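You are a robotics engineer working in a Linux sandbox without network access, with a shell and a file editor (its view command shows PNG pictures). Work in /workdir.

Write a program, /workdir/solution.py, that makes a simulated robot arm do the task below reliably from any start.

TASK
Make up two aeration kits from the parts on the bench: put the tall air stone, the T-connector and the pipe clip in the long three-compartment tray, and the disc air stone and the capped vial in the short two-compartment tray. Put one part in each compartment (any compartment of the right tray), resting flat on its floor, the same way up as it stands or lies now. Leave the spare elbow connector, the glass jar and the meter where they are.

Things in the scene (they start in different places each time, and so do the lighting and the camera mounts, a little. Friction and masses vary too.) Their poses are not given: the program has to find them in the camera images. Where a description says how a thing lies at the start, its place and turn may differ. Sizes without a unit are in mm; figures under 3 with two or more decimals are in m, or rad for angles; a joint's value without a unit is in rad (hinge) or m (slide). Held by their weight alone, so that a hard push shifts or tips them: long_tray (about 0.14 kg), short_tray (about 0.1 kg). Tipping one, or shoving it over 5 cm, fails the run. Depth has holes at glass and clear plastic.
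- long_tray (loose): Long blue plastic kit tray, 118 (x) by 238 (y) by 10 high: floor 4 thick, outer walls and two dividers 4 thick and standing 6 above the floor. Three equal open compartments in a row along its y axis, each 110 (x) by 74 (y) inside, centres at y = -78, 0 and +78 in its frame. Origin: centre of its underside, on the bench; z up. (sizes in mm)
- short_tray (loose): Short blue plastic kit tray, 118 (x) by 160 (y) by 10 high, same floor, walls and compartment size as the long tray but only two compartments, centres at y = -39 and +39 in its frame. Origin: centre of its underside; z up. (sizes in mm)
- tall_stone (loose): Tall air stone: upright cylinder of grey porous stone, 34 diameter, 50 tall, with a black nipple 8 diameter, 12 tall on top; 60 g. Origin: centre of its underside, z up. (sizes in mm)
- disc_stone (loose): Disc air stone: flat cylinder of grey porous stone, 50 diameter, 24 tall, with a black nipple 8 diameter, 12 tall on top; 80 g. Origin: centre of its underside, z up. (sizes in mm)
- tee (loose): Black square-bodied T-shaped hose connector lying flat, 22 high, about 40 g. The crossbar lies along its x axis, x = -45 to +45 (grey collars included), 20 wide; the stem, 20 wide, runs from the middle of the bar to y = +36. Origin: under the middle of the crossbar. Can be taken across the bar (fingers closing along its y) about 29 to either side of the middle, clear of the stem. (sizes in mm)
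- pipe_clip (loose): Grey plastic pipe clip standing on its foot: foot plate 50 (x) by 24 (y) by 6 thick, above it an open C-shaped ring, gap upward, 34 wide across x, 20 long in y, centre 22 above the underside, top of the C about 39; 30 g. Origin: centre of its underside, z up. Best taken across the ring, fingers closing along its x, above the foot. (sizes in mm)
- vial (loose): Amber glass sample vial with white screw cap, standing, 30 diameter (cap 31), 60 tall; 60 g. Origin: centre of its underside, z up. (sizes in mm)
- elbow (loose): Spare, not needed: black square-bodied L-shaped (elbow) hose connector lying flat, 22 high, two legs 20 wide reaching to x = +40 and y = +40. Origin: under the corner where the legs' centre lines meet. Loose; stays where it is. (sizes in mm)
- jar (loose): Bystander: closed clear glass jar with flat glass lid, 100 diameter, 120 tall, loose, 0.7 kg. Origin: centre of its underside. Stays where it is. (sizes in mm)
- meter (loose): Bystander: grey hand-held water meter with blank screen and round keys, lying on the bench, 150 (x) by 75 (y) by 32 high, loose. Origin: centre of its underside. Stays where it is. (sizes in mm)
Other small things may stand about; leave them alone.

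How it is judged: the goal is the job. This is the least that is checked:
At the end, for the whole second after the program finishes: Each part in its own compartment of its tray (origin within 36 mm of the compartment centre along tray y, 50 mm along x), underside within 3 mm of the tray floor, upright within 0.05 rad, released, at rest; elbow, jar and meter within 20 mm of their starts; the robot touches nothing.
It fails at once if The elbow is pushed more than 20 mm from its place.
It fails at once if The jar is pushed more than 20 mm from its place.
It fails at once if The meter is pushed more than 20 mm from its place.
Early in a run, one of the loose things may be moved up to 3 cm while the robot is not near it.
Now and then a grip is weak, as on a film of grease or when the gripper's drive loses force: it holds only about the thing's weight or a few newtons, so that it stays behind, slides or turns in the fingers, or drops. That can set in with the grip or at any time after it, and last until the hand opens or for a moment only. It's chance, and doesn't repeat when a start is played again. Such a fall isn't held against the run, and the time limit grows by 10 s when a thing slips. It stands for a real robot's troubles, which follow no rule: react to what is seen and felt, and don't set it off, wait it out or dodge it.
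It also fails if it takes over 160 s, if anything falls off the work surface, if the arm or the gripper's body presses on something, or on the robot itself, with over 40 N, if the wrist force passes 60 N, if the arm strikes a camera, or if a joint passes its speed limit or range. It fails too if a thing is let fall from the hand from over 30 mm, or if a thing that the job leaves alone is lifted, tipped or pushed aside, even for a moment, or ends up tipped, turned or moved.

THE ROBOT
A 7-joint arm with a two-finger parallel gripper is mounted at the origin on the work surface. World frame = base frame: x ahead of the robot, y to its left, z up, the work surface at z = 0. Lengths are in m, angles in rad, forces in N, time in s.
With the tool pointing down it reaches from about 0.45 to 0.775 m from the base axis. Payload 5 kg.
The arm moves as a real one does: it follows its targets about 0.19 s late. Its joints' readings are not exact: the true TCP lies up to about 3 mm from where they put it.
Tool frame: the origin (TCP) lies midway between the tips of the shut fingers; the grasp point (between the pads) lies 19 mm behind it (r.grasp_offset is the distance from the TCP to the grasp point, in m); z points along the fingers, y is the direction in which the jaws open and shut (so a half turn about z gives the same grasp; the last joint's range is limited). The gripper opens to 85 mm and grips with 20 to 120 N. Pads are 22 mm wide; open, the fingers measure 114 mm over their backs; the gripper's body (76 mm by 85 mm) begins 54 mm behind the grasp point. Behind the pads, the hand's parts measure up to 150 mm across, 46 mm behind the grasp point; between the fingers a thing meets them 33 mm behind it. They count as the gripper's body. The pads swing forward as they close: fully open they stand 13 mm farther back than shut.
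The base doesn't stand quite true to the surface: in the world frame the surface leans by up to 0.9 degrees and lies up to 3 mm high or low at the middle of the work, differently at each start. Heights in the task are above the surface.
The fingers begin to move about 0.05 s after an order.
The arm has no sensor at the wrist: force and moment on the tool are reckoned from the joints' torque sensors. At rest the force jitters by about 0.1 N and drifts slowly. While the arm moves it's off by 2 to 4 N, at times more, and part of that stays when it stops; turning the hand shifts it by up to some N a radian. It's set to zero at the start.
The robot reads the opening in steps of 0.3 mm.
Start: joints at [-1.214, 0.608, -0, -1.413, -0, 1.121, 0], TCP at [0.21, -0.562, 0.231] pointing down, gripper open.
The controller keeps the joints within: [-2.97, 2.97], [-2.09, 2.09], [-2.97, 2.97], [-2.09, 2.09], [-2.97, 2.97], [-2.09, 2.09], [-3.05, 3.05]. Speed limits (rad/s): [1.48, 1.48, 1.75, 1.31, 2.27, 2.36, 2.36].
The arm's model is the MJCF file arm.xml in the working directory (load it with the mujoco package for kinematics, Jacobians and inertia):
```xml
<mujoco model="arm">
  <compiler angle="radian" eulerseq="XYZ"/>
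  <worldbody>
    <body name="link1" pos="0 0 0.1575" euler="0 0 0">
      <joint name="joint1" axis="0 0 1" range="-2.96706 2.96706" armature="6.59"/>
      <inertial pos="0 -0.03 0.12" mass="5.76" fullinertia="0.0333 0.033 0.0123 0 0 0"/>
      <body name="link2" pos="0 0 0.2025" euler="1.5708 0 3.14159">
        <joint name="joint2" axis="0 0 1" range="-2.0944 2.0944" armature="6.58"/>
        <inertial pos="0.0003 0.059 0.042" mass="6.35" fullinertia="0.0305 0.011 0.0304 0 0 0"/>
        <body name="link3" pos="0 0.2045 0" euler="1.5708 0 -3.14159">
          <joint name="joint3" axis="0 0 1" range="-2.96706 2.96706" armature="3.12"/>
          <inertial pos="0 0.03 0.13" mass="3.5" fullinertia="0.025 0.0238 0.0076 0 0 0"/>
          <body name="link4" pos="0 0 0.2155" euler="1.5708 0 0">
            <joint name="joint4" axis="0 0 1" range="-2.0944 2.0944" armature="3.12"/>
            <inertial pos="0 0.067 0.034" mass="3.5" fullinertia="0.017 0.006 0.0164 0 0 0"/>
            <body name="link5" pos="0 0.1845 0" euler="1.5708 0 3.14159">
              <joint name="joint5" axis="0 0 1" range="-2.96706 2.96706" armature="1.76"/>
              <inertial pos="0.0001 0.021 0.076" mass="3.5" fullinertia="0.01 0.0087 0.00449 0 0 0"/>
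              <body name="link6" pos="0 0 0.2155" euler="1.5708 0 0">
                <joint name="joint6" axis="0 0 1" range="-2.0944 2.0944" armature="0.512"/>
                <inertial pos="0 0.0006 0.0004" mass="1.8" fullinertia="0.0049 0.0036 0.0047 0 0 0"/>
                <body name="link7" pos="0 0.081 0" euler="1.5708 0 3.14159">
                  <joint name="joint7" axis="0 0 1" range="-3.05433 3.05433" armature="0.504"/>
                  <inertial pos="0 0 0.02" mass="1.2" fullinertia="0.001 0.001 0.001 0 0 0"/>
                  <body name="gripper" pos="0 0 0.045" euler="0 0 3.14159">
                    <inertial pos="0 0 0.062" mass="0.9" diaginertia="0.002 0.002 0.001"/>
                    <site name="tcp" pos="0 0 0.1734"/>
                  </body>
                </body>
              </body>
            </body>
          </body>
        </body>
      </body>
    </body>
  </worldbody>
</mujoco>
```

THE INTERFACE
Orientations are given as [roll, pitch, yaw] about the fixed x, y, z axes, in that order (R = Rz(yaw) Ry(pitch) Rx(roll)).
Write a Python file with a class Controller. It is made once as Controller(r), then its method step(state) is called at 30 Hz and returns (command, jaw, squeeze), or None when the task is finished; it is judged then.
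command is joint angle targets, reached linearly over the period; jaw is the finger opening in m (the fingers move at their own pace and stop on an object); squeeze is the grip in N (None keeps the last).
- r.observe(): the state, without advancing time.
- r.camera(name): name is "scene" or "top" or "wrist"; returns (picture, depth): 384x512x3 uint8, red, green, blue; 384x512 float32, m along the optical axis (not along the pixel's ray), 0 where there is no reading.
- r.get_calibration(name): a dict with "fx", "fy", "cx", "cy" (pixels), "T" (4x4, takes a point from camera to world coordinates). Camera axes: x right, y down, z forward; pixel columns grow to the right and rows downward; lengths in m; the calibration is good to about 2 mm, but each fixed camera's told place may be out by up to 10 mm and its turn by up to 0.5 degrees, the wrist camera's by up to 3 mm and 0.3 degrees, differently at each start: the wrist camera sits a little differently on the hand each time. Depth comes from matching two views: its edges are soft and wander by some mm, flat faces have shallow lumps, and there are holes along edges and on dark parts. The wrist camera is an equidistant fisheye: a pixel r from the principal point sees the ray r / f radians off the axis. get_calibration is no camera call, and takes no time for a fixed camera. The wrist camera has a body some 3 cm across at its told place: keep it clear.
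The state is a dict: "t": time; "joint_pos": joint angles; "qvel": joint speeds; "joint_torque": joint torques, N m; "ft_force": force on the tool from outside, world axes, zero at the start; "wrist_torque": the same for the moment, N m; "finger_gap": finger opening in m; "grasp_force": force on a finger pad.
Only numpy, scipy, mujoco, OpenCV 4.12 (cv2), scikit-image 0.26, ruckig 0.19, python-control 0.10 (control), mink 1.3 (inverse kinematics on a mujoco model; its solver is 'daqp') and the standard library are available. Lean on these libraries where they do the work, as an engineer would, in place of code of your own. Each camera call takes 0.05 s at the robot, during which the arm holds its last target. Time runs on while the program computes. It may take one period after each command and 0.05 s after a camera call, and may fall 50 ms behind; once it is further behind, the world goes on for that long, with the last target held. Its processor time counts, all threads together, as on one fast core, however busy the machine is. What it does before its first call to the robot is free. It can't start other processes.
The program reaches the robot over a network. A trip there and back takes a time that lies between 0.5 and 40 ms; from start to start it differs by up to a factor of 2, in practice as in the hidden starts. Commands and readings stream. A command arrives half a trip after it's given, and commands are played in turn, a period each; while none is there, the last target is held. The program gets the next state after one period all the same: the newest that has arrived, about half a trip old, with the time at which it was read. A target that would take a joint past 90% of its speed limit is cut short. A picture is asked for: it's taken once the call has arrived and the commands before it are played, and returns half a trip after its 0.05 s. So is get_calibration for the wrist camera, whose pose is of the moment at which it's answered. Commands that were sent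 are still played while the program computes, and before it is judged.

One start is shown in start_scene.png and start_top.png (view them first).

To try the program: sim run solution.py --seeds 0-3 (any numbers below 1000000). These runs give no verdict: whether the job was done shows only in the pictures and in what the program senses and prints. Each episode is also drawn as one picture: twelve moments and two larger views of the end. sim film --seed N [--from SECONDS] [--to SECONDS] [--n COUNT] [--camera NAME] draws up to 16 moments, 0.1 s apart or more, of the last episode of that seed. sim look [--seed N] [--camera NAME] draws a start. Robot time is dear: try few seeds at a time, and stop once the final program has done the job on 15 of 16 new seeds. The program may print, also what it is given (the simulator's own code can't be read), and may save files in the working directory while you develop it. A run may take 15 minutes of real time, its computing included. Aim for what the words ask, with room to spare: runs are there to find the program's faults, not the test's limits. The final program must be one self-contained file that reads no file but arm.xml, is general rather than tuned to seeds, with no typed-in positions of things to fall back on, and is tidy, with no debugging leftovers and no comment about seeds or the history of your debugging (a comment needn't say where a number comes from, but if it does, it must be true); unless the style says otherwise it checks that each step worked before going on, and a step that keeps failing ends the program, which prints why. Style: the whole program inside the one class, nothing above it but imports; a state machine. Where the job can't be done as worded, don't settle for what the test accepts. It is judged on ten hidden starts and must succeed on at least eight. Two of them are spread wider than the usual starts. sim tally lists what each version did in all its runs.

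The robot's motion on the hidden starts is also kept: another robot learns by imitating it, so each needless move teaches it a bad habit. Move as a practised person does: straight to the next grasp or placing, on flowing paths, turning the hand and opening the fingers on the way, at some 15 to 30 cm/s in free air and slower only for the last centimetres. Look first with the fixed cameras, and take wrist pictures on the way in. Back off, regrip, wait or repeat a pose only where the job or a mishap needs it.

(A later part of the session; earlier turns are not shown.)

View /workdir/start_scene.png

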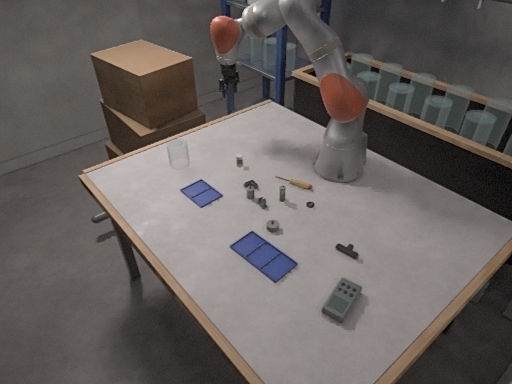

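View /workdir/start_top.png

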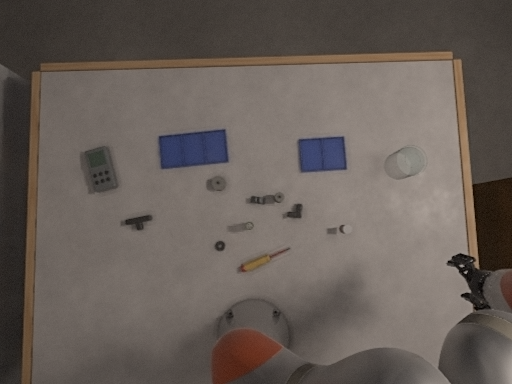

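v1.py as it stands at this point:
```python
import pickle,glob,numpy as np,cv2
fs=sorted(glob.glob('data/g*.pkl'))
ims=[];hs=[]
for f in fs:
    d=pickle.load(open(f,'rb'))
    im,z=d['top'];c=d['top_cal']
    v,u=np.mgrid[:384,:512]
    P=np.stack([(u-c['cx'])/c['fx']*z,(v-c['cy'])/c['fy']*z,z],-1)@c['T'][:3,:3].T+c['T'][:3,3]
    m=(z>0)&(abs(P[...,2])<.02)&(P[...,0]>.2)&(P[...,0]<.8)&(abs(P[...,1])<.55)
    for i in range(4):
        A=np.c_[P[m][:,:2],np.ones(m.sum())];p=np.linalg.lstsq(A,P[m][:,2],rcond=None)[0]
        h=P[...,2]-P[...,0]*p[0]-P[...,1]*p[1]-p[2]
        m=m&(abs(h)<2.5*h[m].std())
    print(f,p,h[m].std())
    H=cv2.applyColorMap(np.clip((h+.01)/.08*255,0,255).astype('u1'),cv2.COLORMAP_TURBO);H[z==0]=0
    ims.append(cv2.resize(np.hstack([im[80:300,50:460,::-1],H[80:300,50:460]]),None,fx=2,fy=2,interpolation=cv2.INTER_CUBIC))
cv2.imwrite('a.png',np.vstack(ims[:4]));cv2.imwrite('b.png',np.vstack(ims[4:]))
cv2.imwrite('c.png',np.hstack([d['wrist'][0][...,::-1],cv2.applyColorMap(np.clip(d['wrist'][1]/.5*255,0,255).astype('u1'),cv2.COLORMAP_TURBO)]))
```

```bash
cd /workdir; cat > solution.py <<'E'
import itertools
from types import SimpleNamespace

import cv2
import mink
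import mujoco
import numpy as np
import ruckig
from scipy.optimize import linear_sum_assignment
from scipy.spatial.transform import Rotation


class Controller:
    """Puts five parts into two kit trays.

    Each state is a generator that yields once per control period and returns the name of the next:

        survey -> choose -> approach -> grip -> carry -> set_down -> release -> choose ... -> inspect

    Pictures are turned into height maps over the bench, in which things are found by matching
    their known shapes. A hand pose is (x, y, yaw, tilt) and a height z.
    """

    DT = 1 / 30
    JOINT_SPEED = np.array([1.48, 1.48, 1.75, 1.31, 2.27, 2.36, 2.36])
    JOINT_MARGIN = 0.03
    PLANAR_SPEED, TURN_SPEED, VERTICAL_SPEED = 0.26, 1.5, 0.2
    INNER_RADIUS = 0.44           # paths bend round the base inside this radius
    EXPOSURE_AGE = 0.055          # a picture is this much older than the state that follows it
    SQUEEZE = 30.0
    MAX_TRIES = 5

    CELL = 0.002
    MAP_ORIGIN = np.array([0.0, -0.75])
    MAP_SHAPE = (475, 750)

    FLOOR, PITCH = 0.004, 0.078   # tray floor thickness, compartment spacing
    COMPARTMENTS = {"long_tray": 3, "short_tray": 2}
    KIT = {"tall_stone": "long_tray", "tee": "long_tray", "pipe_clip": "long_tray",
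           "disc_stone": "short_tray", "vial": "short_tray"}
    JAR_RADIUS, JAR_HEIGHT = 0.05, 0.12

    # Radius of the footprint, and the turn after which the shape repeats (0: round).
    SHAPES = {"tall_stone": (0.017, 0), "disc_stone": (0.025, 0), "vial": (0.016, 0),
              "tee": (0.047, 2 * np.pi), "elbow": (0.042, 2 * np.pi), "pipe_clip": (0.028, np.pi),
              "long_tray": (0.133, np.pi), "short_tray": (0.1, np.pi)}
    # Grasps in the part's frame: x, y, hand yaw (None: any), width, fingertip height, extra cost.
    GRASPS = {"tall_stone": [(0, 0, None, 0.034, 0.022, 0), (0, 0, None, 0.034, 0.034, 0.3)],
              "vial": [(0, 0, None, 0.031, 0.025, 0), (0, 0, None, 0.031, 0.038, 0.3)],
              "disc_stone": [(0, 0, None, 0.05, 0.007, 0), (0, 0, None, 0.05, 0.013, 0.3)],
              "pipe_clip": [(0, 0, np.pi / 2, 0.034, 0.011, 0), (0, 0, 0, 0.02, 0.013, 0.6)],
              "tee": [(0, 0.013, 0, 0.046, 0.01, 0), (0.029, 0, 0, 0.02, 0.006, 0.5),
                      (-0.029, 0, 0, 0.02, 0.006, 0.5)]}
    MARGINS = (0.002, 0.004, 0.006, 0.01, 0.014)
    MARGIN_COSTS = np.array([np.inf, 2.0, 1.0, 0.4, 0.15, 0.0])    # by the number of margins kept

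    def __init__(self, r):
        cv2.setNumThreads(1)
        self.r = r
        self.model = mujoco.MjModel.from_xml_path("arm.xml")
        self.model.jnt_range[:] += [self.JOINT_MARGIN, -self.JOINT_MARGIN]
        self.data = mujoco.MjData(self.model)
        self.arm = mink.Configuration(self.model)
        self.tool_task = mink.FrameTask("tcp", "site", position_cost=1.0, orientation_cost=0.3)
        self.elbow_task = mink.PostureTask(self.model, cost=[0, 0, 0.01, 0, 0, 0, 0])
        self.elbow_task.set_target(np.zeros(7))
        self.limits = [mink.ConfigurationLimit(self.model)]
        self.profiles = {shape: self.profile(shape) for shape in self.SHAPES}

        self.things = {}
        self.todo = list(self.KIT)
        self.slots = {}
        self.tries = dict.fromkeys(self.KIT, 0)
        self.clutter = np.zeros(self.MAP_SHAPE, np.float32)
        self.jar = None
        self.bench = np.zeros(3)
        self.rays = {}
        self.jaw = 0.085
        self.part = self.grasp = self.view = None

        self.sensed = r.observe()
        self.arm.update(self.sensed["joint_pos"])
        tool = self.tool_frame(self.sensed["joint_pos"])
        self.planar = self.axes([tool[0, 3], tool[1, 3], np.arctan2(tool[1, 0], tool[0, 0]), 0.0])
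        self.vertical = self.axes([tool[2, 3]])
        self.inner = self.INNER_RADIUS
        self.pace = 1.0
        self.state = self.survey()

    def step(self, state):
        self.sensed = state
        while True:
            try:
                next(self.state)
                return self.advance(), self.jaw, self.SQUEEZE
            except StopIteration as end:
                if end.value is None:
                    return None
                self.state = getattr(self, end.value)()

    def report(self, text):
        print(f"{self.sensed['t']:6.2f} s  {text}")

    # ------------------------------------------------------------------ states

    def survey(self):
        """Find everything with the top camera."""
        self.calibrate_wrist()
        for _ in range(self.MAX_TRIES):
            view = self.top_view()
            missing = self.find_everything(view)
            if not missing:
                self.bench = self.wrist_view().bench
                yield
                return "choose"
            yield
        self.report(f"giving up: cannot find {', '.join(missing)}")

    def choose(self):
        """Pick the next part that the hand has room to take."""
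        if not self.todo:
            return "inspect"
        for name in self.best_order():
            self.part = name
            self.grasp = self.plan_grasp()
            yield
            if self.grasp is not None:
                self.tries[name] += 1
                if self.tries[name] <= self.MAX_TRIES:
                    return "approach"
                self.report(f"giving up: {name} failed {self.MAX_TRIES} times")
                return "stop"
        self.report(f"giving up: no room to grasp {', '.join(self.todo)}")
        return "stop"

    def approach(self):
        """Move in over the part, correct the grasp from a wrist picture and go down."""
        part = self.things[self.part]
        top = self.ground(part.xy) + self.top(part)
        self.jaw = self.grasp.opening
        for _ in self.travel(self.grasp.pose, self.obstacles(), self.hand(self.jaw), top + 0.075):
            if self.in_sight(part):
                break
            yield
        self.view = self.wrist_view()
        yield
        found = self.relocate(self.part, self.view)
        yield
        self.absorb(self.view)
        if not found:
            self.report(f"{self.part} is not where it was")
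            return "search"
        self.bench = self.view.bench
        self.grasp = self.plan_grasp(self.grasp)
        if self.grasp is None:
            return "choose"
        yield
        self.jaw = self.grasp.opening
        yield from self.line_up(self.grasp.pose, self.obstacles(), self.hand(self.jaw))
        if (yield from self.descend(self.grasp.z, self.VERTICAL_SPEED, force=12, within=0.004)):
            self.report(f"the fingers met something on the way to {self.part}")
            return "search"
        return "grip"

    def grip(self):
        """Close on the part, and meanwhile update the other things in the last picture."""
        self.jaw = 0.0
        others = [name for name in self.things if name != self.part and name not in self.slots]
        deadline, last_gap = self.sensed["t"] + 1.2, np.inf
        while self.sensed["t"] < deadline:
            gap = self.sensed["finger_gap"]
            if self.sensed["grasp_force"] > 0.6 * self.SQUEEZE and last_gap - gap < 0.0005:
                break
            last_gap = gap
            if others:
                self.relocate(others.pop(), self.view, coverage=0.7)
            yield
        self.grasp.gap = self.sensed["finger_gap"]
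        if abs(self.grasp.gap - self.grasp.width) > 0.006:
            self.report(f"missed {self.part}: the fingers closed to {self.grasp.gap * 1000:.0f} mm")
            return "search"
        return "carry"

    def carry(self):
        """Take the part to its compartment, correcting the place from a wrist picture."""
        self.place = self.plan_place()
        if self.place is None:
            self.report(f"giving up: no room to set {self.part} down")
            return "stop"
        yield
        load = np.vstack([self.hand(self.grasp.width), self.load()])
        lift = self.ground(self.place.pose) + self.grasp.tip + 0.055
        for _ in self.travel(self.place.pose, self.obstacles(self.part), load, lift, clearance=0.025):
            if self.dropped():
                return "search"
            if self.distance_to(self.place.pose) < 0.05 and self.turn_to(self.place.pose) < 0.4:
                break
            yield
        view = self.wrist_view()
        self.bench = view.bench
        self.sag = self.measure_sag(view)
        yield
        tray = self.KIT[self.part]
        if not self.relocate(tray, view, coverage=0.12):
            self.report(f"{tray} is hidden; using its last known place")
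        yield
        self.absorb(view)
        self.place = self.plan_place(self.place) or self.place
        yield
        yield from self.line_up(self.place.pose, self.obstacles(self.part), load)
        return "search" if self.dropped() else "set_down"

    def set_down(self):
        """Lower the part until it is felt to rest on the tray floor."""
        touched = False
        if self.sag > 0.004:
            touched = yield from self.descend(self.place.z + self.sag + 0.004, 0.1, force=5, within=0.004)
        if not touched:
            speed = 0.02 if self.sag > 0.004 else 0.12
            touched = yield from self.descend(self.place.z, speed, force=5, within=0.0015)
        if not touched:
            touched = yield from self.descend(self.place.z - 0.005, 0.01, force=3, within=0.001)
        if self.dropped():
            return "search"
        return "release"

    def release(self):
        """Let go, rise, and check on the way up that the part stands in its compartment."""
        part = self.things[self.part]
        part.shape, part.xy, part.yaw = self.part, self.place.xy, self.place.yaw
        yield from self.open_to(self.place.opening)
        top = self.ground(part.xy) + self.top(part)
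        self.move_vertical(top + 0.08)
        while self.vertical.position[0] < top + 0.03:
            yield
        view = self.wrist_view()
        yield
        if not self.relocate(self.part, view, reach=0.02):
            self.report(f"{self.part} is not standing where it was put")
            return "search"
        if self.compartment_of(self.part) == self.place.slot:
            self.slots[self.part] = self.place.slot
            self.todo.remove(self.part)
            self.report(f"{self.part} placed")
        yield
        return "choose"

    def search(self):
        """After a mishap: open the hand, rise and look for the part."""
        self.brake()
        yield from self.open_to(max(self.grasp.opening, self.sensed["finger_gap"]))
        self.move_vertical(self.ground(self.planar.position) + 0.17)
        while not self.at_rest():
            yield
        view = self.wrist_view()
        yield
        found = self.relocate(self.part, view, reach=0.1)
        self.absorb(view)
        if found:
            return "choose"
        self.report(f"giving up: cannot find {self.part}")
        return "stop"

    def inspect(self):
        while not self.at_rest():
            yield
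        self.report("both kits are complete")

    def stop(self):
        self.brake()
        while not self.at_rest():
            yield

    def dropped(self):
        if self.sensed["finger_gap"] > self.grasp.gap - 0.008:
            return False
        self.report(f"{self.part} slipped out of the hand")
        return True

    # ------------------------------------------------------------------ motion

    @staticmethod
    def axes(position):
        """A group of coordinates that follow one jerk-limited trajectory."""
        rest = np.zeros(len(position))
        return SimpleNamespace(position=np.array(position), velocity=rest, acceleration=rest,
                               trajectory=None, clock=0.0, left=0.0)

    @staticmethod
    def retarget(axes, goal, speed, acceleration):
        """Send the axes smoothly to a new goal, or to a halt if there is none."""
        n = len(axes.position)
        task = ruckig.InputParameter(n)
        task.current_position, task.current_velocity = axes.position, axes.velocity
        task.current_acceleration = axes.acceleration
        task.max_velocity, task.max_acceleration = speed, acceleration
        task.max_jerk = 7 * np.array(acceleration)
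        task.synchronization = ruckig.Synchronization.Phase
        if goal is None:
            task.control_interface = ruckig.ControlInterface.Velocity
        else:
            task.target_position = goal
        axes.trajectory = ruckig.Trajectory(n)
        ruckig.Ruckig(n).calculate(task, axes.trajectory)
        axes.clock, axes.left = 0.0, axes.trajectory.duration

    def move_planar(self, pose):
        way = np.abs(pose[:2] - self.planar.position[:2])
        share = np.maximum(way / (np.linalg.norm(way) + 1e-9), 0.5)
        self.inner = min(self.INNER_RADIUS, np.hypot(*pose[:2]), np.hypot(*self.round_base(self.planar.position[:2])))
        self.retarget(self.planar, pose, [*self.PLANAR_SPEED * share, self.TURN_SPEED, 0.8], [*0.9 * share, 5.0, 2.5])

    def move_vertical(self, z, speed=VERTICAL_SPEED):
        self.retarget(self.vertical, [z], [speed], [0.9 if speed == self.VERTICAL_SPEED else 0.5])

    def brake(self):
        self.retarget(self.planar, None, [1.0, 1.0, 3.0, 3.0], [1.2, 1.2, 6.0, 3.0])
        self.retarget(self.vertical, None, [1.0], [1.2])

    def round_base(self, xy):
        radius = np.linalg.norm(xy, axis=-1, keepdims=True)
        pushed = self.inner - 0.015 * np.tanh((self.inner - radius) / 0.015)
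        return xy * np.where(radius < self.inner, pushed / radius, 1.0)

    def advance(self):
        """Joint targets for the next period. The pace drops when a joint nears its speed limit."""
        for axes in (self.planar, self.vertical):
            if axes.left > 0:
                axes.clock = min(axes.clock + self.pace * self.DT, axes.trajectory.duration)
                axes.left = axes.trajectory.duration - axes.clock
                axes.position, axes.velocity, axes.acceleration = map(np.array, axes.trajectory.at_time(axes.clock))
        pose, before = self.planar.position, self.arm.q
        self.solve_ik(self.arm, [*self.round_base(pose[:2]), self.vertical.position[0]], pose, 2)
        share = np.max(np.abs(self.arm.q - before) / self.JOINT_SPEED) / self.DT
        self.pace = min(1.0, self.pace + 0.05, max(0.2, self.pace * 0.75 / (share + 1e-9)))
        return before + (self.arm.q - before) / max(1.0, share / 0.85)

    def solve_ik(self, arm, point, pose, iterations):
        turn = mink.SO3.from_matrix(self.orientation(pose))
        self.tool_task.set_target(mink.SE3.from_rotation_and_translation(turn, np.array(point)))
        for _ in range(iterations):
            arm.integrate_inplace(mink.solve_ik(arm, [self.tool_task, self.elbow_task], 1.0, "daqp",
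                                                damping=1e-4, limits=self.limits), 1.0)

    @staticmethod
    def orientation(pose):
        pose = np.asarray(pose)
        angles = np.stack([np.full_like(pose[..., 2], np.pi), pose[..., 3], pose[..., 2]], -1)
        return Rotation.from_euler("xyz", angles).as_matrix()

    def tool_frame(self, joints):
        self.data.qpos[:] = joints
        mujoco.mj_kinematics(self.model, self.data)
        frame = np.eye(4)
        frame[:3, :3], frame[:3, 3] = self.data.site("tcp").xmat.reshape(3, 3), self.data.site("tcp").xpos
        return frame

    def tcp(self):
        return self.tool_frame(self.sensed["joint_pos"])[:3, 3]

    def distance_to(self, pose):
        return np.linalg.norm(self.tcp()[:2] - pose[:2])

    def turn_to(self, pose):
        turn = self.orientation(pose).T @ self.tool_frame(self.sensed["joint_pos"])[:3, :3]
        return Rotation.from_matrix(turn).magnitude()

    def at_rest(self):
        return self.planar.left == self.vertical.left == 0 and np.abs(self.sensed["qvel"]).max() < 0.03

    def safe_heights(self, pose, obstacles, body, clearance):
        """Way left, and the least TCP height, at points along the path to a pose."""
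        start = self.planar.position
        length = np.linalg.norm(pose[:2] - start[:2]) + 0.07 * np.abs(pose[2:] - start[2:]).sum()
        share = np.linspace(0, 1, int(length / 0.012) + 2)
        path = start + share[:, None] * (pose - start)
        path[:, :2] = self.round_base(path[:, :2])
        grown = cv2.dilate(obstacles, np.ones((13, 13), np.uint8))
        points = body @ self.orientation(path).transpose(0, 2, 1)
        under = self.lookup(grown, points[..., :2] + path[:, None, :2])
        return length * (1 - share), (under - points[..., 2]).max(1) + self.ground(path) + clearance

    def travel(self, pose, obstacles, body, height, clearance=0.018):
        """Rise, cross and start down again in one arc that clears the obstacles. Runs until left."""
        way, safe = self.safe_heights(pose, obstacles, body, clearance)
        cruise = max(height, safe.max())
        self.move_vertical(cruise)
        lift_off = safe[way > way[0] - 0.04].max() - clearance
        while self.vertical.position[0] < lift_off or (self.vertical.left > 0.55 and self.vertical.position[0] < safe.max()):
            yield
        self.move_planar(pose)
        while self.planar.left > 0.35:
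            yield
        self.move_vertical(safe[way < 0.04].max())
        while True:
            yield

    def line_up(self, pose, obstacles, body):
        """Correct the hand's place, staying clear of the obstacles until it is nearly right."""
        def error():
            return np.linalg.norm((pose - self.planar.position) * [1, 1, 0.04, 0.1])

        if error() > 0.006:
            safe = self.safe_heights(pose, obstacles, body, 0.008)[1].max()
            self.move_vertical(safe)
            while self.vertical.position[0] < safe - 0.004:
                yield
        self.move_planar(pose)
        while error() > 0.006 or self.sensed["finger_gap"] < self.jaw - 0.006:
            yield

    def descend(self, z, speed, force, within):
        """Go down to z. Stops and returns True if the hand is pushed back by more than force."""
        self.move_vertical(z, speed)
        free = self.sensed["ft_force"][2]
        deadline = self.sensed["t"] + self.vertical.left + 1.0
        while self.tcp()[2] > z + within and self.sensed["t"] < deadline:
            push = self.sensed["ft_force"][2] - free
            if push > force:
                self.vertical = self.axes([self.tcp()[2]])
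                return True
            free += 0.03 * push
            yield
        return False

    def open_to(self, gap):
        self.jaw = gap
        deadline = self.sensed["t"] + 1.0
        while self.sensed["finger_gap"] < gap - 0.004 and self.sensed["t"] < deadline:
            yield

    # ------------------------------------------------------------------ planning

    def best_order(self):
        """The parts still to do, by the length of the shortest tour that begins with each."""
        free = {name: self.free_slots(name) for name in self.todo}
        where = {name: tuple(self.things[name].xy) for name in self.todo}
        centre = {(name, slot): tuple(self.slot_centre(name, slot)) for name in self.todo for slot in free[name]}
        best = {}
        for choice in itertools.product(*free.values()):
            slots = dict(zip(self.todo, choice))
            if len({(self.KIT[name], slot) for name, slot in slots.items()}) < len(slots):
                continue
            done = {**self.slots, **slots}
            crowded = "tee" in slots and abs(done["tee"] - done["tall_stone"]) == 1
            for order in itertools.permutations(self.todo):
                here, length = self.planar.position[:2].tolist(), 0.0
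                for name in order:
                    goal = centre[name, slots[name]]
                    length += dist(here, where[name]) + dist(where[name], goal)
                    here = goal
                # The knuckles stand out over the next compartment while the tee is set down.
                if crowded and "tall_stone" not in order[order.index("tee"):]:
                    length += 1.0
                if length < best.get(order[0], (np.inf,))[0]:
                    best[order[0]] = length, slots[order[0]]
        self.intended = {name: slot for name, (_, slot) in best.items()}
        return sorted(best, key=best.get)

    def free_slots(self, name):
        taken = [slot for other, slot in self.slots.items() if self.KIT[other] == self.KIT[name]]
        return [slot for slot in range(self.COMPARTMENTS[self.KIT[name]]) if slot not in taken]

    def slot_centre(self, name, slot):
        tray = self.things[self.KIT[name]]
        along = (slot - (self.COMPARTMENTS[tray.shape] - 1) / 2) * self.PITCH
        return tray.xy + self.turned([0, along], tray.yaw)

    def compartment_of(self, name):
        """The compartment of its tray in which a part stands, if any."""
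        part, tray = self.things[name], self.things[self.KIT[name]]
        for slot in range(self.COMPARTMENTS[tray.shape]):
            offset = self.turned(part.xy - self.slot_centre(name, slot), -tray.yaw)
            if part.shape == name and np.all(np.abs(offset) < [0.03, 0.022]):
                return slot
        return None

    def hand_yaws(self, xy, yaw, period):
        """Yaws that differ from yaw by whole periods and lie well within the last joint's range."""
        bearing = np.arctan2(xy[1], xy[0])
        turns = (yaw - bearing) % period + np.arange(-2 * np.pi, np.pi, period)
        return bearing + turns[np.abs(turns) < 2.8]

    def turn_cost(self, poses, start, weight):
        off_centre = poses[:, 2] - np.arctan2(poses[:, 1], poses[:, 0])
        return weight * np.abs(poses[:, 2] - start) + 0.04 * off_centre ** 2

    def plan_grasp(self, earlier=None):
        """The grasp with the best mix of room round the hand and little turning."""
        part = self.things[self.part]
        room = self.grown_obstacles(part.xy)
        start = self.planar.position[2] if earlier is None else earlier.pose[2]
        best = None
        for x, y, yaw, width, tip, extra in self.GRASPS[part.shape]:
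            xy = part.xy + self.turned([x, y], part.yaw)
            yaws = self.hand_yaws(xy, start, np.pi / 12) if yaw is None else self.hand_yaws(xy, part.yaw + yaw, np.pi)
            poses = np.array([[*xy, each, 0.0] for each in yaws])
            height = self.support(part.xy) + tip - self.pad_retreat(width)
            for play, tight in ((0.022, 0.0), (0.013, 0.5)):
                costs = self.room_cost(room, poses, height, self.hand(width + play, width)) + extra + tight
                costs += self.turn_cost(poses, start, 0.15 if earlier is None else 0.8)
                k = np.argmin(costs)
                if costs[k] < (best.cost if best else np.inf):
                    best = SimpleNamespace(cost=costs[k], pose=poses[k], z=self.ground(xy) + height, width=width,
                                           opening=width + play, tip=tip - self.pad_retreat(width),
                                           offset=np.array([x, y]), yaw=poses[k, 2] - part.yaw)
        return best

    def plan_place(self, earlier=None):
        """The compartment and hand pose for setting the held part down."""
        grasp, tray = self.grasp, self.things[self.KIT[self.part]]
        start = self.planar.position[2] if earlier is None else earlier.pose[2]
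        wanted = self.intended[self.part] if earlier is None else earlier.slot
        height, opening = self.FLOOR + grasp.tip, grasp.width + 0.012
        best = None
        for slot in self.free_slots(self.part) if earlier is None else [wanted]:
            centre = self.slot_centre(self.part, slot)
            if self.part == "tee":
                yaws = self.hand_yaws(centre, tray.yaw + grasp.yaw, np.pi)
                middle = np.array([0, 0.013])
            else:
                yaws = self.hand_yaws(centre, start, np.pi / 12)
                middle = np.zeros(2)
            poses = np.array([[*centre + self.turned(grasp.offset - middle, each - grasp.yaw), each, 0.0] for each in yaws])
            costs = self.room_cost(self.grown_obstacles(centre), poses, height, self.hand(opening, grasp.width))
            costs += self.turn_cost(poses, start, 0.15 if earlier is None else 0.8) + 0.8 * (slot != wanted)
            k = np.argmin(costs)
            if costs[k] < (best.cost if best else np.inf):
                yaw = yaws[k] - grasp.yaw
                best = SimpleNamespace(cost=costs[k], pose=poses[k], z=self.ground(centre) + height, slot=slot,
                                       opening=opening, xy=centre - self.turned(middle, yaw), yaw=yaw)
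        return best

    @staticmethod
    def pad_retreat(gap):
        """How far the pads stand back from their shut position, as they swing on their links."""
        return 0.057 - np.sqrt(0.0572 ** 2 - (gap / 2 - 0.005) ** 2)

    def hand(self, gap, closes_to=None):
        """Points, in the tool frame, on the forward faces of the hand's parts."""
        inner = gap if closes_to is None else closes_to
        back, half = self.pad_retreat(inner), gap / 2
        camera_x, camera_y, camera_z = self.mount[:3, 3]
        boxes = [(-0.02, 0.02, -0.066, 0.066, 0.066, 0.008),
                 (-0.038, 0.038, -0.043, 0.043, 0.072, 0.009),
                 (0.03, camera_x + 0.02, camera_y - 0.025, camera_y + 0.025, -camera_z - 0.02, 0.012),
                 (-0.055, 0.055, -0.055, 0.055, 0.15, 0.016)]
        for side in (-1, 1):
            boxes += [(-0.011, 0.011, side * (inner / 2 + 0.002), side * (half + 0.0145), back, 0.004),
                      (-0.018, 0.018, side * inner / 2, side * (half + 0.033), back + 0.042, 0.008)]
        faces = []
        for x0, x1, y0, y1, depth, spacing in boxes:
            xs, ys = (np.linspace(a, b, int(abs(b - a) / spacing) + 2) for a, b in ((x0, x1), (y0, y1)))
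            faces.append(np.stack(np.meshgrid(xs, ys, [-depth]), -1).reshape(-1, 3))
        return np.vstack(faces)

    def load(self):
        """Points, in the tool frame, on the underside of the held part."""
        image = self.profiles[self.part]
        xy = (np.argwhere(image[::6, ::6] > 0) * 6 - len(image) // 2) * 0.001
        xy = self.turned(xy - self.grasp.offset, -self.grasp.yaw) * [1, -1]
        return np.c_[xy, np.full(len(xy), self.grasp.tip)]

    def obstacles(self, without=None):
        """Height map of everything on the bench."""
        heights = self.clutter.copy()
        for name, thing in self.things.items():
            if name != without:
                image = self.template(thing.shape, thing.yaw)
                window = self.window(heights, thing.xy, len(image) // 2)
                lift = 0 if name in self.COMPARTMENTS else self.support(thing.xy)
                np.maximum(window, np.where(image > 0.001, image + lift, 0), out=window)
        if self.jar is not None:
            centre = self.cell(self.jar)[::-1].tolist()
            cv2.circle(heights, centre, int((self.JAR_RADIUS + 0.008) / self.CELL), self.JAR_HEIGHT + 0.005, -1)
        return heights

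    def grown_obstacles(self, xy):
        """The obstacles round a place, grown by each of the margins."""
        half = 70
        near = self.window(self.obstacles(self.part), xy, half)
        layers = []
        for margin in self.MARGINS:
            size = 2 * round(margin / self.CELL) + 1
            layer = cv2.dilate(near, cv2.getStructuringElement(cv2.MORPH_ELLIPSE, (size, size)))
            layers.append(np.where(layer > 0.001, layer + min(margin / 2, 0.003), -1.0))
        return self.cell(xy) - half, np.array(layers)

    def room_cost(self, room, poses, height, body):
        corner, layers = room
        points = body @ self.orientation(poses).transpose(0, 2, 1)
        cells = np.clip(self.cell(points[..., :2] + poses[:, None, :2]) - corner, 0, layers.shape[1] - 1)
        clear = (layers[:, cells[..., 0], cells[..., 1]] < points[..., 2] + height).all(2)
        return self.MARGIN_COSTS[clear.sum(0)]

    # ------------------------------------------------------------------ shapes and maps

    def profile(self, shape):
        """A shape's height seen from above, on a 1 mm grid in its own frame."""
        half = round(self.SHAPES[shape][0] * 1000) + 12
        x, y = np.mgrid[-half:half + 1, -half:half + 1]
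        radius = np.hypot(x, y)

        def box(x0, x1, y0, y1):
            return (x >= x0) & (x <= x1) & (y >= y0) & (y <= y1)

        def arc(r, across):
            return np.sqrt(np.maximum(r * r - across * across, 0))

        if shape in self.COMPARTMENTS:
            end = 39 * self.COMPARTMENTS[shape]
            wall = (abs(x) > 55) | (abs((y + end + 39) % 78 - 39) <= 2)
            height = box(-59, 59, -end - 2, end + 2) * (4 + 6 * wall)
        elif shape == "tall_stone":
            height = 50 * (radius <= 17) + 12 * (radius <= 4)
        elif shape == "disc_stone":
            height = 24 * (radius <= 25) + 12 * (radius <= 4)
        elif shape == "vial":
            height = 60 * (radius <= 15.5)
        elif shape == "tee":
            height = 22 * (box(-45, 45, -10, 10) | box(-10, 10, 0, 36))
        elif shape == "elbow":
            height = 22 * (box(-10, 40, -10, 10) | box(-10, 10, -10, 40))
        else:
            ring = box(-17, 17, -10, 10) * np.where(abs(x) > 4, 22 + arc(17.5, x), 9)
            height = np.maximum(ring, 6 * box(-25, 25, -12, 12))
        return (height / 1000).astype(np.float32)

    def template(self, shape, yaw, image=None):
        """A shape's profile (or another image on the same grid), turned by yaw, on map cells."""
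        image = self.profiles[shape] if image is None else image
        centre = len(image) // 2
        half = round(centre * 0.001 / self.CELL)
        warp = cv2.getRotationMatrix2D((centre, centre), np.degrees(yaw), 0.001 / self.CELL)
        warp[:, 2] += half - centre
        return cv2.warpAffine(image, warp, (2 * half + 1, 2 * half + 1))

    def top(self, thing):
        return self.support(thing.xy) + self.profiles[thing.shape].max()

    def support(self, xy):
        """Height over the bench of what a part at xy stands on."""
        for name, count in self.COMPARTMENTS.items():
            tray = self.things.get(name)
            if tray and np.all(np.abs(self.turned(xy - tray.xy, -tray.yaw)) < [0.059, count * self.PITCH / 2]):
                return self.FLOOR
        return 0.0

    def ground(self, xy):
        return xy[..., :2] @ self.bench[:2] + self.bench[2]

    @staticmethod
    def turned(xy, yaw):
        c, s = np.cos(yaw), np.sin(yaw)
        return np.asarray(xy) @ np.array([[c, s], [-s, c]])

    def cell(self, xy):
        return np.rint((xy - self.MAP_ORIGIN) / self.CELL).astype(int)

    def lookup(self, grid, xy):
        cells = np.clip(self.cell(xy), 0, np.array(self.MAP_SHAPE) - 1)
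        return grid[cells[..., 0], cells[..., 1]]

    def window(self, grid, xy, half):
        i, j = np.clip(self.cell(xy), half, np.array(self.MAP_SHAPE) - half - 1)
        return grid[i - half:i + half + 1, j - half:j + half + 1]

    # ------------------------------------------------------------------ cameras

    def pixel_rays(self, lens, fisheye):
        """For each pixel, the point at unit depth in the camera's frame."""
        v, u = np.mgrid[:384, :512]
        x, y = (u - lens["cx"]) / lens["fx"], (v - lens["cy"]) / lens["fy"]
        angle = np.hypot(x, y) + 1e-9
        stretch = np.tan(angle) / angle if fisheye else 1.0
        return np.dstack([x * stretch, y * stretch, np.ones_like(x)]).astype(np.float32)

    def calibrate_wrist(self):
        """Where the wrist camera sits on the hand, corrected so that the pads appear where they are."""
        lens = self.r.get_calibration("wrist")
        self.rays["wrist"] = self.pixel_rays(lens, True)
        self.mount = np.linalg.inv(self.tool_frame(self.sensed["joint_pos"])) @ lens["T"]
        depth = self.r.camera("wrist")[1]
        x, y, z = cv2.transform(self.rays["wrist"] * depth[..., None], self.mount[:3])[depth > 0].T
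        half = self.sensed["finger_gap"] / 2
        pads = (z > -0.045) & (z < -0.02)
        edges = pads & (np.abs(np.abs(y) - half - 0.004) < 0.003) & (np.abs(x - 0.011) < 0.006)
        faces = [pads & (np.abs(y - side * half) < 0.006) & (np.abs(x + 0.001) < 0.005) for side in (-1, 1)]
        if min(edges.sum(), faces[0].sum(), faces[1].sum()) > 30:
            self.mount[0, 3] -= np.median(x[edges]) - 0.011
            self.mount[1, 3] -= (np.median(y[faces[0]]) + np.median(y[faces[1]])) / 2

    def top_view(self):
        lens = self.r.get_calibration("top")
        shots = [self.r.camera("top") for _ in range(3)]
        depths = np.array([depth for _, depth in shots])
        count = (depths > 0).sum(0)
        depth = (depths.sum(0) / np.maximum(count, 1)).astype(np.float32)
        rays = self.pixel_rays(lens, False)
        points = cv2.transform(rays * depth[..., None], lens["T"][:3])
        robot = cv2.dilate(((points[..., 2] > 0.15) & (count > 0)).astype(np.uint8), np.ones((7, 7))) > 0
        view = self.make_view(shots[0][0], points, count > 0, robot, rays, lens["T"], close=False)
        return view

    def wrist_view(self):
        """A height map from a wrist picture, which may be taken on the move."""
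        before = self.r.observe()
        picture, depth = self.r.camera("wrist")
        after = self.r.observe()
        share = np.clip(1 - self.EXPOSURE_AGE / (after["t"] - before["t"]), 0, 1)
        tool = self.tool_frame((1 - share) * before["joint_pos"] + share * after["joint_pos"])
        cloud = self.rays["wrist"] * depth[..., None]
        in_tool = cv2.transform(cloud, self.mount[:3])
        x, y, z = cv2.split(in_tool)
        y, half = np.abs(y), after["finger_gap"] / 2
        fingers = (z < 0.004) & (np.abs(x) < 0.016) & (y > half - 0.002) & (y < half + 0.02)
        robot = (depth > 0) & (fingers | ((z < -0.04) & (y > half - 0.002)) | (z < -0.055))
        robot = cv2.morphologyEx(robot.astype(np.uint8), cv2.MORPH_CLOSE, np.ones((11, 11)))
        robot = cv2.dilate(robot, np.ones((7, 7))) > 0
        camera = tool @ self.mount
        view = self.make_view(picture, cv2.transform(cloud, camera[:3]), depth > 0, robot,
                              self.rays["wrist"], camera, close=True)
        view.between = in_tool[(depth > 0) & (y < half - 0.004) & (np.abs(x) < 0.02) & (z > -0.055)]
        view.tool, view.holding = tool, self.jaw == 0
        return view

    def make_view(self, picture, points, read, robot, rays, camera, close):
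        """Fit the bench plane to a point cloud and bin the heights above it into map cells."""
        red, _, blue = cv2.split(picture.astype(np.float32))
        blue = blue > 1.25 * red + 6
        valid = read & ~robot
        x, y, z = points[::5, ::5][(valid & ~blue)[::5, ::5]].T
        near = (np.hypot(x - camera[0, 3], y - camera[1, 3]) < (0.25 if close else 0.5)) & (np.abs(z) < 0.04)
        basis, z = np.c_[x, y, np.ones_like(x)][near].astype(float), z[near]
        bench = self.bench + [0, 0, np.median(z - basis @ self.bench)]
        for band in (0.008, 0.004, 0.002) if close else (0.015, 0.008, 0.006):
            flat = np.abs(z - basis @ bench) < band
            bench = np.linalg.solve(basis[flat].T @ basis[flat], basis[flat].T @ z[flat])

        height = cv2.transform(points, np.array([[-bench[0], -bench[1], 1, -bench[2]]]))
        if close:    # the depth ramps across edges belong to no surface
            box = np.ones((3, 3))
            valid &= cv2.dilate(np.where(read, height, -1), box) - cv2.erode(np.where(read, height, 1), box) < 0.007
        valid &= (height > -0.02) & (height < 0.15)
        rows, columns = self.MAP_SHAPE
        i, j = (np.rint((points[..., k][valid] - self.MAP_ORIGIN[k]) / self.CELL).astype(int) for k in (0, 1))
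        index = np.clip(i, 0, rows - 1) * columns + np.clip(j, 0, columns - 1)

        def binned(weights):
            total = np.bincount(index, weights, rows * columns).astype(np.float32).reshape(rows, columns)
            return cv2.GaussianBlur(total, (5, 5), 0.5 if close else 1.0)

        weight = binned(None)
        known = weight > 0.08
        weight = np.maximum(weight, 0.08)
        return SimpleNamespace(height=binned(height[valid]) / weight * known, blue=binned(blue[valid]) / weight,
                               known=known, bench=bench, close=close, holding=False, camera=camera, rays=rays,
                               holes=~read, robot=robot)

    def in_sight(self, part):
        """Whether the wrist camera has a near view of the part, past the fingers."""
        tool = self.tool_frame(self.sensed["joint_pos"])
        top = np.array([*part.xy, self.ground(part.xy) + self.top(part), 1])
        x, y, z, _ = np.linalg.solve(tool, top)
        eye_x, _, eye_z = self.mount[:3, 3]
        at_fingertips = eye_x + (x - self.SHAPES[part.shape][0] - 0.015 - eye_x) * eye_z / (eye_z - z)
        ahead = at_fingertips > -0.005 and np.hypot(x, y) < 0.08 and z < 0.13
        return ahead or (self.distance_to(self.grasp.pose) < 0.015 and self.turn_to(self.grasp.pose) < 0.3)

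    def measure_sag(self, view):
        """How far the held part has slid down between the pads."""
        if len(view.between) < 50:
            return 0.0
        expected = self.grasp.tip - self.profiles[self.part].max()
        return np.clip(np.percentile(view.between[:, 2], 1) - expected, 0, -expected)

    # ------------------------------------------------------------------ finding things

    def match(self, view, shape, xy, reach, yaws):
        """The best fit of a shape to the height map within reach of xy."""
        profile = self.profiles[shape]
        half = round(len(profile) // 2 * 0.001 / self.CELL)
        span = half + round(reach / self.CELL)
        centre = np.clip(self.cell(xy), span, np.array(self.MAP_SHAPE) - span - 1)
        height, blue, known = (self.window(grid, xy, span) for grid in (view.height, view.blue, view.known))
        if shape in self.COMPARTMENTS:
            known = known & (height < 0.014) & ((blue > 0.3) | (height < 0.005))
            height, profile, doubt = height + 0.004 * blue, profile + 0.004 * (profile > 0), 0.0
        else:
            height = np.minimum(np.where(blue > 0.5, 0, height - self.support(xy)), profile.max() + 0.02)
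            height, doubt = np.maximum(height, 0), 0.1
        known = known.astype(np.float32)
        height = height.astype(np.float32) * known
        surround = cv2.dilate((profile > 0).astype(np.float32), cv2.getStructuringElement(cv2.MORPH_ELLIPSE, (19, 19)))
        profile = cv2.GaussianBlur(profile.astype(np.float32), (0, 0), 1.3 if view.close else 3.5)

        misfits, coverages = [], []
        for yaw in yaws:
            model = self.template(shape, yaw, profile)
            seen = cv2.matchTemplate(known, model * model, cv2.TM_CCORR)
            error = (cv2.matchTemplate(height * height, self.template(shape, yaw, surround), cv2.TM_CCORR)
                     - 2 * cv2.matchTemplate(height, model, cv2.TM_CCORR) + seen)
            whole = np.sum(model * model)
            coverages.append(seen / whole)
            misfits.append((error + 0.005 * whole) / (seen + 0.005 * whole) + doubt * (1 - seen / whole))
        misfits = np.array(misfits)
        best = np.unravel_index(np.argmin(misfits), misfits.shape)
        fine = np.array(best, float)
        for axis, k in enumerate(best):    # a parabola through the neighbours finds the minimum between samples
            if 0 < k < misfits.shape[axis] - 1:
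                low, mid, high = misfits[best[:axis] + (slice(k - 1, k + 2),) + best[axis + 1:]]
                fine[axis] += (low - high) / (2 * (low - 2 * mid + high) + 1e-12)
        return SimpleNamespace(shape=shape, xy=self.MAP_ORIGIN + (centre + fine[1:] + half - span) * self.CELL,
                               yaw=np.interp(fine[0], np.arange(len(yaws)), yaws),
                               misfit=misfits[best], coverage=coverages[best[0]][best[1:]])

    def fit(self, view, shape, xy, reach, yaw=None):
        """Coarse to fine match, over all yaws unless one is expected."""
        period = self.SHAPES[shape][1]
        if not period:
            return self.match(view, shape, xy, reach, [0.0])
        step = 0.08 if shape in self.COMPARTMENTS else np.pi / 12
        yaws = np.arange(0, period, step) if yaw is None else yaw + step * np.arange(-2, 3)
        rough = self.match(view, shape, xy, reach, yaws)
        return self.match(view, shape, rough.xy, 0.006, rough.yaw + step / 4 * np.arange(-3, 4))

    def relocate(self, name, view, reach=0.05, coverage=0.4):
        """Update a thing's pose from a view, if it is recognised there."""
        thing = self.things[name]
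        if not self.window(view.known, thing.xy, 20).any():
            return False
        found = self.fit(view, thing.shape, thing.xy, reach, thing.yaw)
        if found.misfit > 0.1 and name == self.part:
            found = self.fit(view, thing.shape, thing.xy, reach)
        if found.misfit > 0.15 or found.coverage < coverage:
            return False
        self.things[name] = found
        self.erase(found, 0.006)
        return True

    def find_everything(self, view):
        """Find trays, parts, jar and clutter in the top view. Returns the names not found."""
        _, labels, stats, _ = cv2.connectedComponentsWithStats((view.blue > 0.5).astype(np.uint8))
        for label in 1 + np.argsort(-stats[1:, cv2.CC_STAT_AREA])[:2]:
            centre, sides, angle = cv2.minAreaRect(np.argwhere(labels == label).astype(np.float32))
            name = "long_tray" if max(sides) * self.CELL > 0.2 else "short_tray"
            yaw = np.radians(angle) + (np.pi / 2 if sides[0] > sides[1] else 0)
            if abs(min(sides) * self.CELL - 0.118) < 0.03:
                self.things[name] = self.fit(view, name, self.MAP_ORIGIN + np.array(centre) * self.CELL, 0.01, yaw)

        names = [*self.KIT, "elbow"]
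        fits = [[self.fit(view, name, xy, 0.024) if 0.5 < top / self.profiles[name].max() < 1.5 else None
                 for xy, top in self.blobs(view)] for name in names]
        misfits = np.array([[fit.misfit if fit else 1.0 for fit in row] for row in fits])
        for row, column in zip(*linear_sum_assignment(misfits)):
            if misfits[row, column] < 0.3:
                self.things[names[row]] = fits[row][column]

        glass = cv2.morphologyEx((view.holes & ~view.robot).astype(np.uint8), cv2.MORPH_OPEN, np.ones((21, 21)))
        _, _, stats, centres = cv2.connectedComponentsWithStats(glass)
        for label in 1 + np.argsort(-stats[1:, cv2.CC_STAT_AREA]):
            xy = self.ray_at(view, view.rays[int(centres[label, 1]), int(centres[label, 0])], self.JAR_HEIGHT / 2)
            if self.window(view.known, xy, 60).mean() > 0.5:
                self.jar = xy
                break
        self.absorb(view)
        return [name for name in [*self.COMPARTMENTS, *self.KIT] if name not in self.things]

    def blobs(self, view):
        """Place and height of each part-sized lump within the arm's reach."""
        raised = cv2.morphologyEx(((view.height > 0.012) & (view.blue < 0.5)).astype(np.uint8),
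                                  cv2.MORPH_CLOSE, np.ones((3, 3)))
        count, labels, stats, _ = cv2.connectedComponentsWithStats(raised)
        lumps = []
        for label in range(1, count):
            area = stats[label, cv2.CC_STAT_AREA] * self.CELL ** 2
            if 0.0002 < area < 0.007:
                cells = np.argwhere(labels == label)
                groups = [np.arange(len(cells))]
                if area > 0.0033:    # more than one part: they stand too close to be told apart here
                    stop = (cv2.TERM_CRITERIA_MAX_ITER, 20, 0)
                    member = cv2.kmeans(cells.astype(np.float32), 2, None, stop, 3, cv2.KMEANS_PP_CENTERS)[1].ravel()
                    groups = [member == 0, member == 1]
                for group in groups:
                    xy = self.MAP_ORIGIN + cells[group].mean(0) * self.CELL
                    if 0.36 < np.hypot(*xy) < 0.83:
                        lumps.append((xy, np.percentile(view.height[tuple(cells[group].T)], 95)))
        return lumps

    def ray_at(self, view, rays, height):
        """Where camera rays pass through a height above the bench."""
        eye, directions = view.camera[:3, 3], rays @ view.camera[:3, :3].T
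        level = view.bench @ [eye[0], eye[1], 1] + height
        return eye[:2] + directions[..., :2] * (level - eye[2]) / np.minimum(directions[..., 2:], -1e-3)

    def track_jar(self, view):
        """Shift the jar to where its outline best matches the hole that it leaves in the depth."""
        grid = np.s_[::8, ::8] if view.close else np.s_[::2, ::2]
        free = ~view.robot[grid]
        low, high = (self.ray_at(view, view.rays[grid][free], z) - self.jar for z in (0, self.JAR_HEIGHT))
        way = high - low

        def miss(point, way):
            along = np.clip((point * way).sum(-1) / ((way * way).sum(-1) + 1e-9), 0, 1)
            return np.linalg.norm(point - along[..., None] * way, axis=-1)

        near = miss(-low, way) < self.JAR_RADIUS + 0.045
        low, way, holes = low[near], way[near], view.holes[grid][free][near]
        for step in (0.012, 0.004):
            shifts = step * np.mgrid[-3:4, -3:4].reshape(2, -1).T
            wrong = ((miss(shifts[:, None] - low, way) < self.JAR_RADIUS) != holes).sum(1)
            shift = shifts[np.argmin(wrong + 400 * np.linalg.norm(shifts, axis=1))]
            self.jar, low = self.jar + shift, low - shift

    def absorb(self, view):
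        """Take over from a view whatever stands on the bench that is not a known thing."""
        raised = (view.height > (0.006 if view.close else 0.012)) & (view.blue < 0.2)
        raised = cv2.morphologyEx(raised.astype(np.uint8), cv2.MORPH_OPEN, np.ones((2, 2))) > 0
        known = view.known.copy()
        if view.holding:
            cv2.circle(known.view(np.uint8), self.cell(view.tool[:2, 3])[::-1].tolist(), 35, 0, -1)
        np.copyto(self.clutter, view.height * raised, where=known)
        for thing in self.things.values():
            self.erase(thing, 0.006 if view.close else 0.012)
        if self.jar is not None:
            self.track_jar(view)

    def erase(self, thing, margin):
        size = 2 * round(margin / self.CELL) + 1
        if thing.shape not in self.COMPARTMENTS:
            footprint = cv2.dilate(self.template(thing.shape, thing.yaw), np.ones((size, size))) > 0
            self.window(self.clutter, thing.xy, len(footprint) // 2)[footprint] = 0
E
sed -i 's/^import itertools$/import itertools\nfrom math import dist/' solution.py
cat > off.py <<'E'
import pickle,glob,time,sys,numpy as np,cv2
from solution import Controller
np.set_printoptions(precision=3,suppress=True,linewidth=150)
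class R:
    def __init__(s,d): s.d=d;s.k=0;s.t=0
    def observe(s): return dict(s.d['state'],t=s.t)
    def camera(s,n):
        s.k+=1;s.t+=.08
        return s.d['top2'] if n=='top' and s.k%2 else s.d[n]
    def get_calibration(s,n): return s.d[n+'_cal']
ims=[]
for f in sorted(glob.glob('data/g*.pkl')):
    d=pickle.load(open(f,'rb'));c=Controller(R(d));ts=[]
    for i in range(4):
        t=time.process_time();c.step(d['state']);ts.append(time.process_time()-t)
    print(f,np.array(ts),c.mount[:3,3]*1000,c.jar,c.part,c.grasp and c.grasp.cost)
    print('   ',' '.join('%s %.3f/%.2f'%(n[:6],t.misfit,t.coverage) for n,t in c.things.items()))
    ims.append(np.hstack([cv2.applyColorMap(np.clip(o/.08*255,0,255).astype('u1'),cv2.COLORMAP_TURBO)[420:100:-1,::-1] for o in (c.obstacles(),)]))
cv2.imwrite('a.png',np.vstack([np.hstack(ims[i:i+2]) for i in range(0,8,2)]))
E
python off.py
```

View /workdir/a.png

```text
data/g0_18816.pkl [0.819 0.011 0.006 0.001] [  74.03   -11.795 -141.743] [ 0.501 -0.472] disc_stone 0.1254133736334957
    long_t 0.054/0.99 short_ 0.068/0.98 tall_s 0.061/1.00 tee 0.073/1.00 pipe_c 0.052/1.00 disc_s 0.058/1.00 vial 0.065/1.00 elbow 0.056/0.99
data/g1_18848.pkl [0.788 0.012 0.006 0.001] [  71.364  -11.445 -141.733] [0.54  0.503] pipe_clip 0.010588745735955045
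    long_t 0.109/0.95 short_ 0.061/0.98 tall_s 0.040/1.00 tee 0.045/1.00 pipe_c 0.105/1.00 disc_s 0.023/1.00 vial 0.075/0.99 elbow 0.047/1.00
data/g2_19172.pkl [0.906 0.01  0.004 0.   ] [  73.099   -9.381 -141.751] [0.576 0.453] disc_stone 0.004562722366802512
    long_t 0.051/1.00 short_ 0.060/0.99 tall_s 0.067/1.00 tee 0.059/1.00 pipe_c 0.037/1.00 disc_s 0.030/1.00 vial 0.027/1.00 elbow 0.045/1.00
data/g3_19190.pkl [0.938 0.016 0.005 0.001] [  72.722  -12.273 -141.707] [0.568 0.494] disc_stone 0.007592406271625176
    long_t 0.057/1.00 short_ 0.051/0.99 tall_s 0.030/1.00 tee 0.049/1.00 pipe_c 0.062/1.00 disc_s 0.027/1.00 vial 0.094/1.00 elbow 0.044/1.00
data/g4_24441.pkl [0.921 0.015 0.005 0.001] [  69.963  -12.048 -141.735] [ 0.505 -0.438] disc_stone 0.00975552692034123
    long_t 0.061/1.00 short_ 0.056/1.00 tall_s 0.040/1.00 tee 0.042/1.00 pipe_c 0.060/0.99 disc_s 0.028/1.00 vial 0.212/1.00 elbow 0.043/1.00
data/g5_24586.pkl [0.931 0.016 0.005 0.001] [  70.948  -11.317 -141.726] [ 0.501 -0.474] disc_stone 0.4913468104072042
    long_t 0.070/0.99 short_ 0.069/0.99 tall_s 0.086/0.95 tee 0.047/1.00 pipe_c 0.054/1.00 disc_s 0.049/1.00 vial 0.068/0.96 elbow 0.034/1.00
data/g6_25974.pkl [0.937 0.012 0.006 0.001] [  72.197  -10.521 -141.766] [ 0.501 -0.472] tee 0.1922666900785035
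    long_t 0.052/1.00 short_ 0.056/1.00 tall_s 0.056/0.99 tee 0.048/1.00 pipe_c 0.087/1.00 disc_s 0.042/1.00 vial 0.072/1.00 elbow 0.092/1.00
data/g7_26186.pkl [0.934 0.016 0.005 0.001] [  71.898  -12.352 -141.72 ] [0.502 0.482] vial 0.012807508162552274
    long_t 0.055/0.98 short_ 0.074/0.99 tall_s 0.104/1.00 tee 0.065/1.00 pipe_c 0.039/1.00 disc_s 0.033/1.00 vial 0.084/1.00 elbow 0.048/1.00
```

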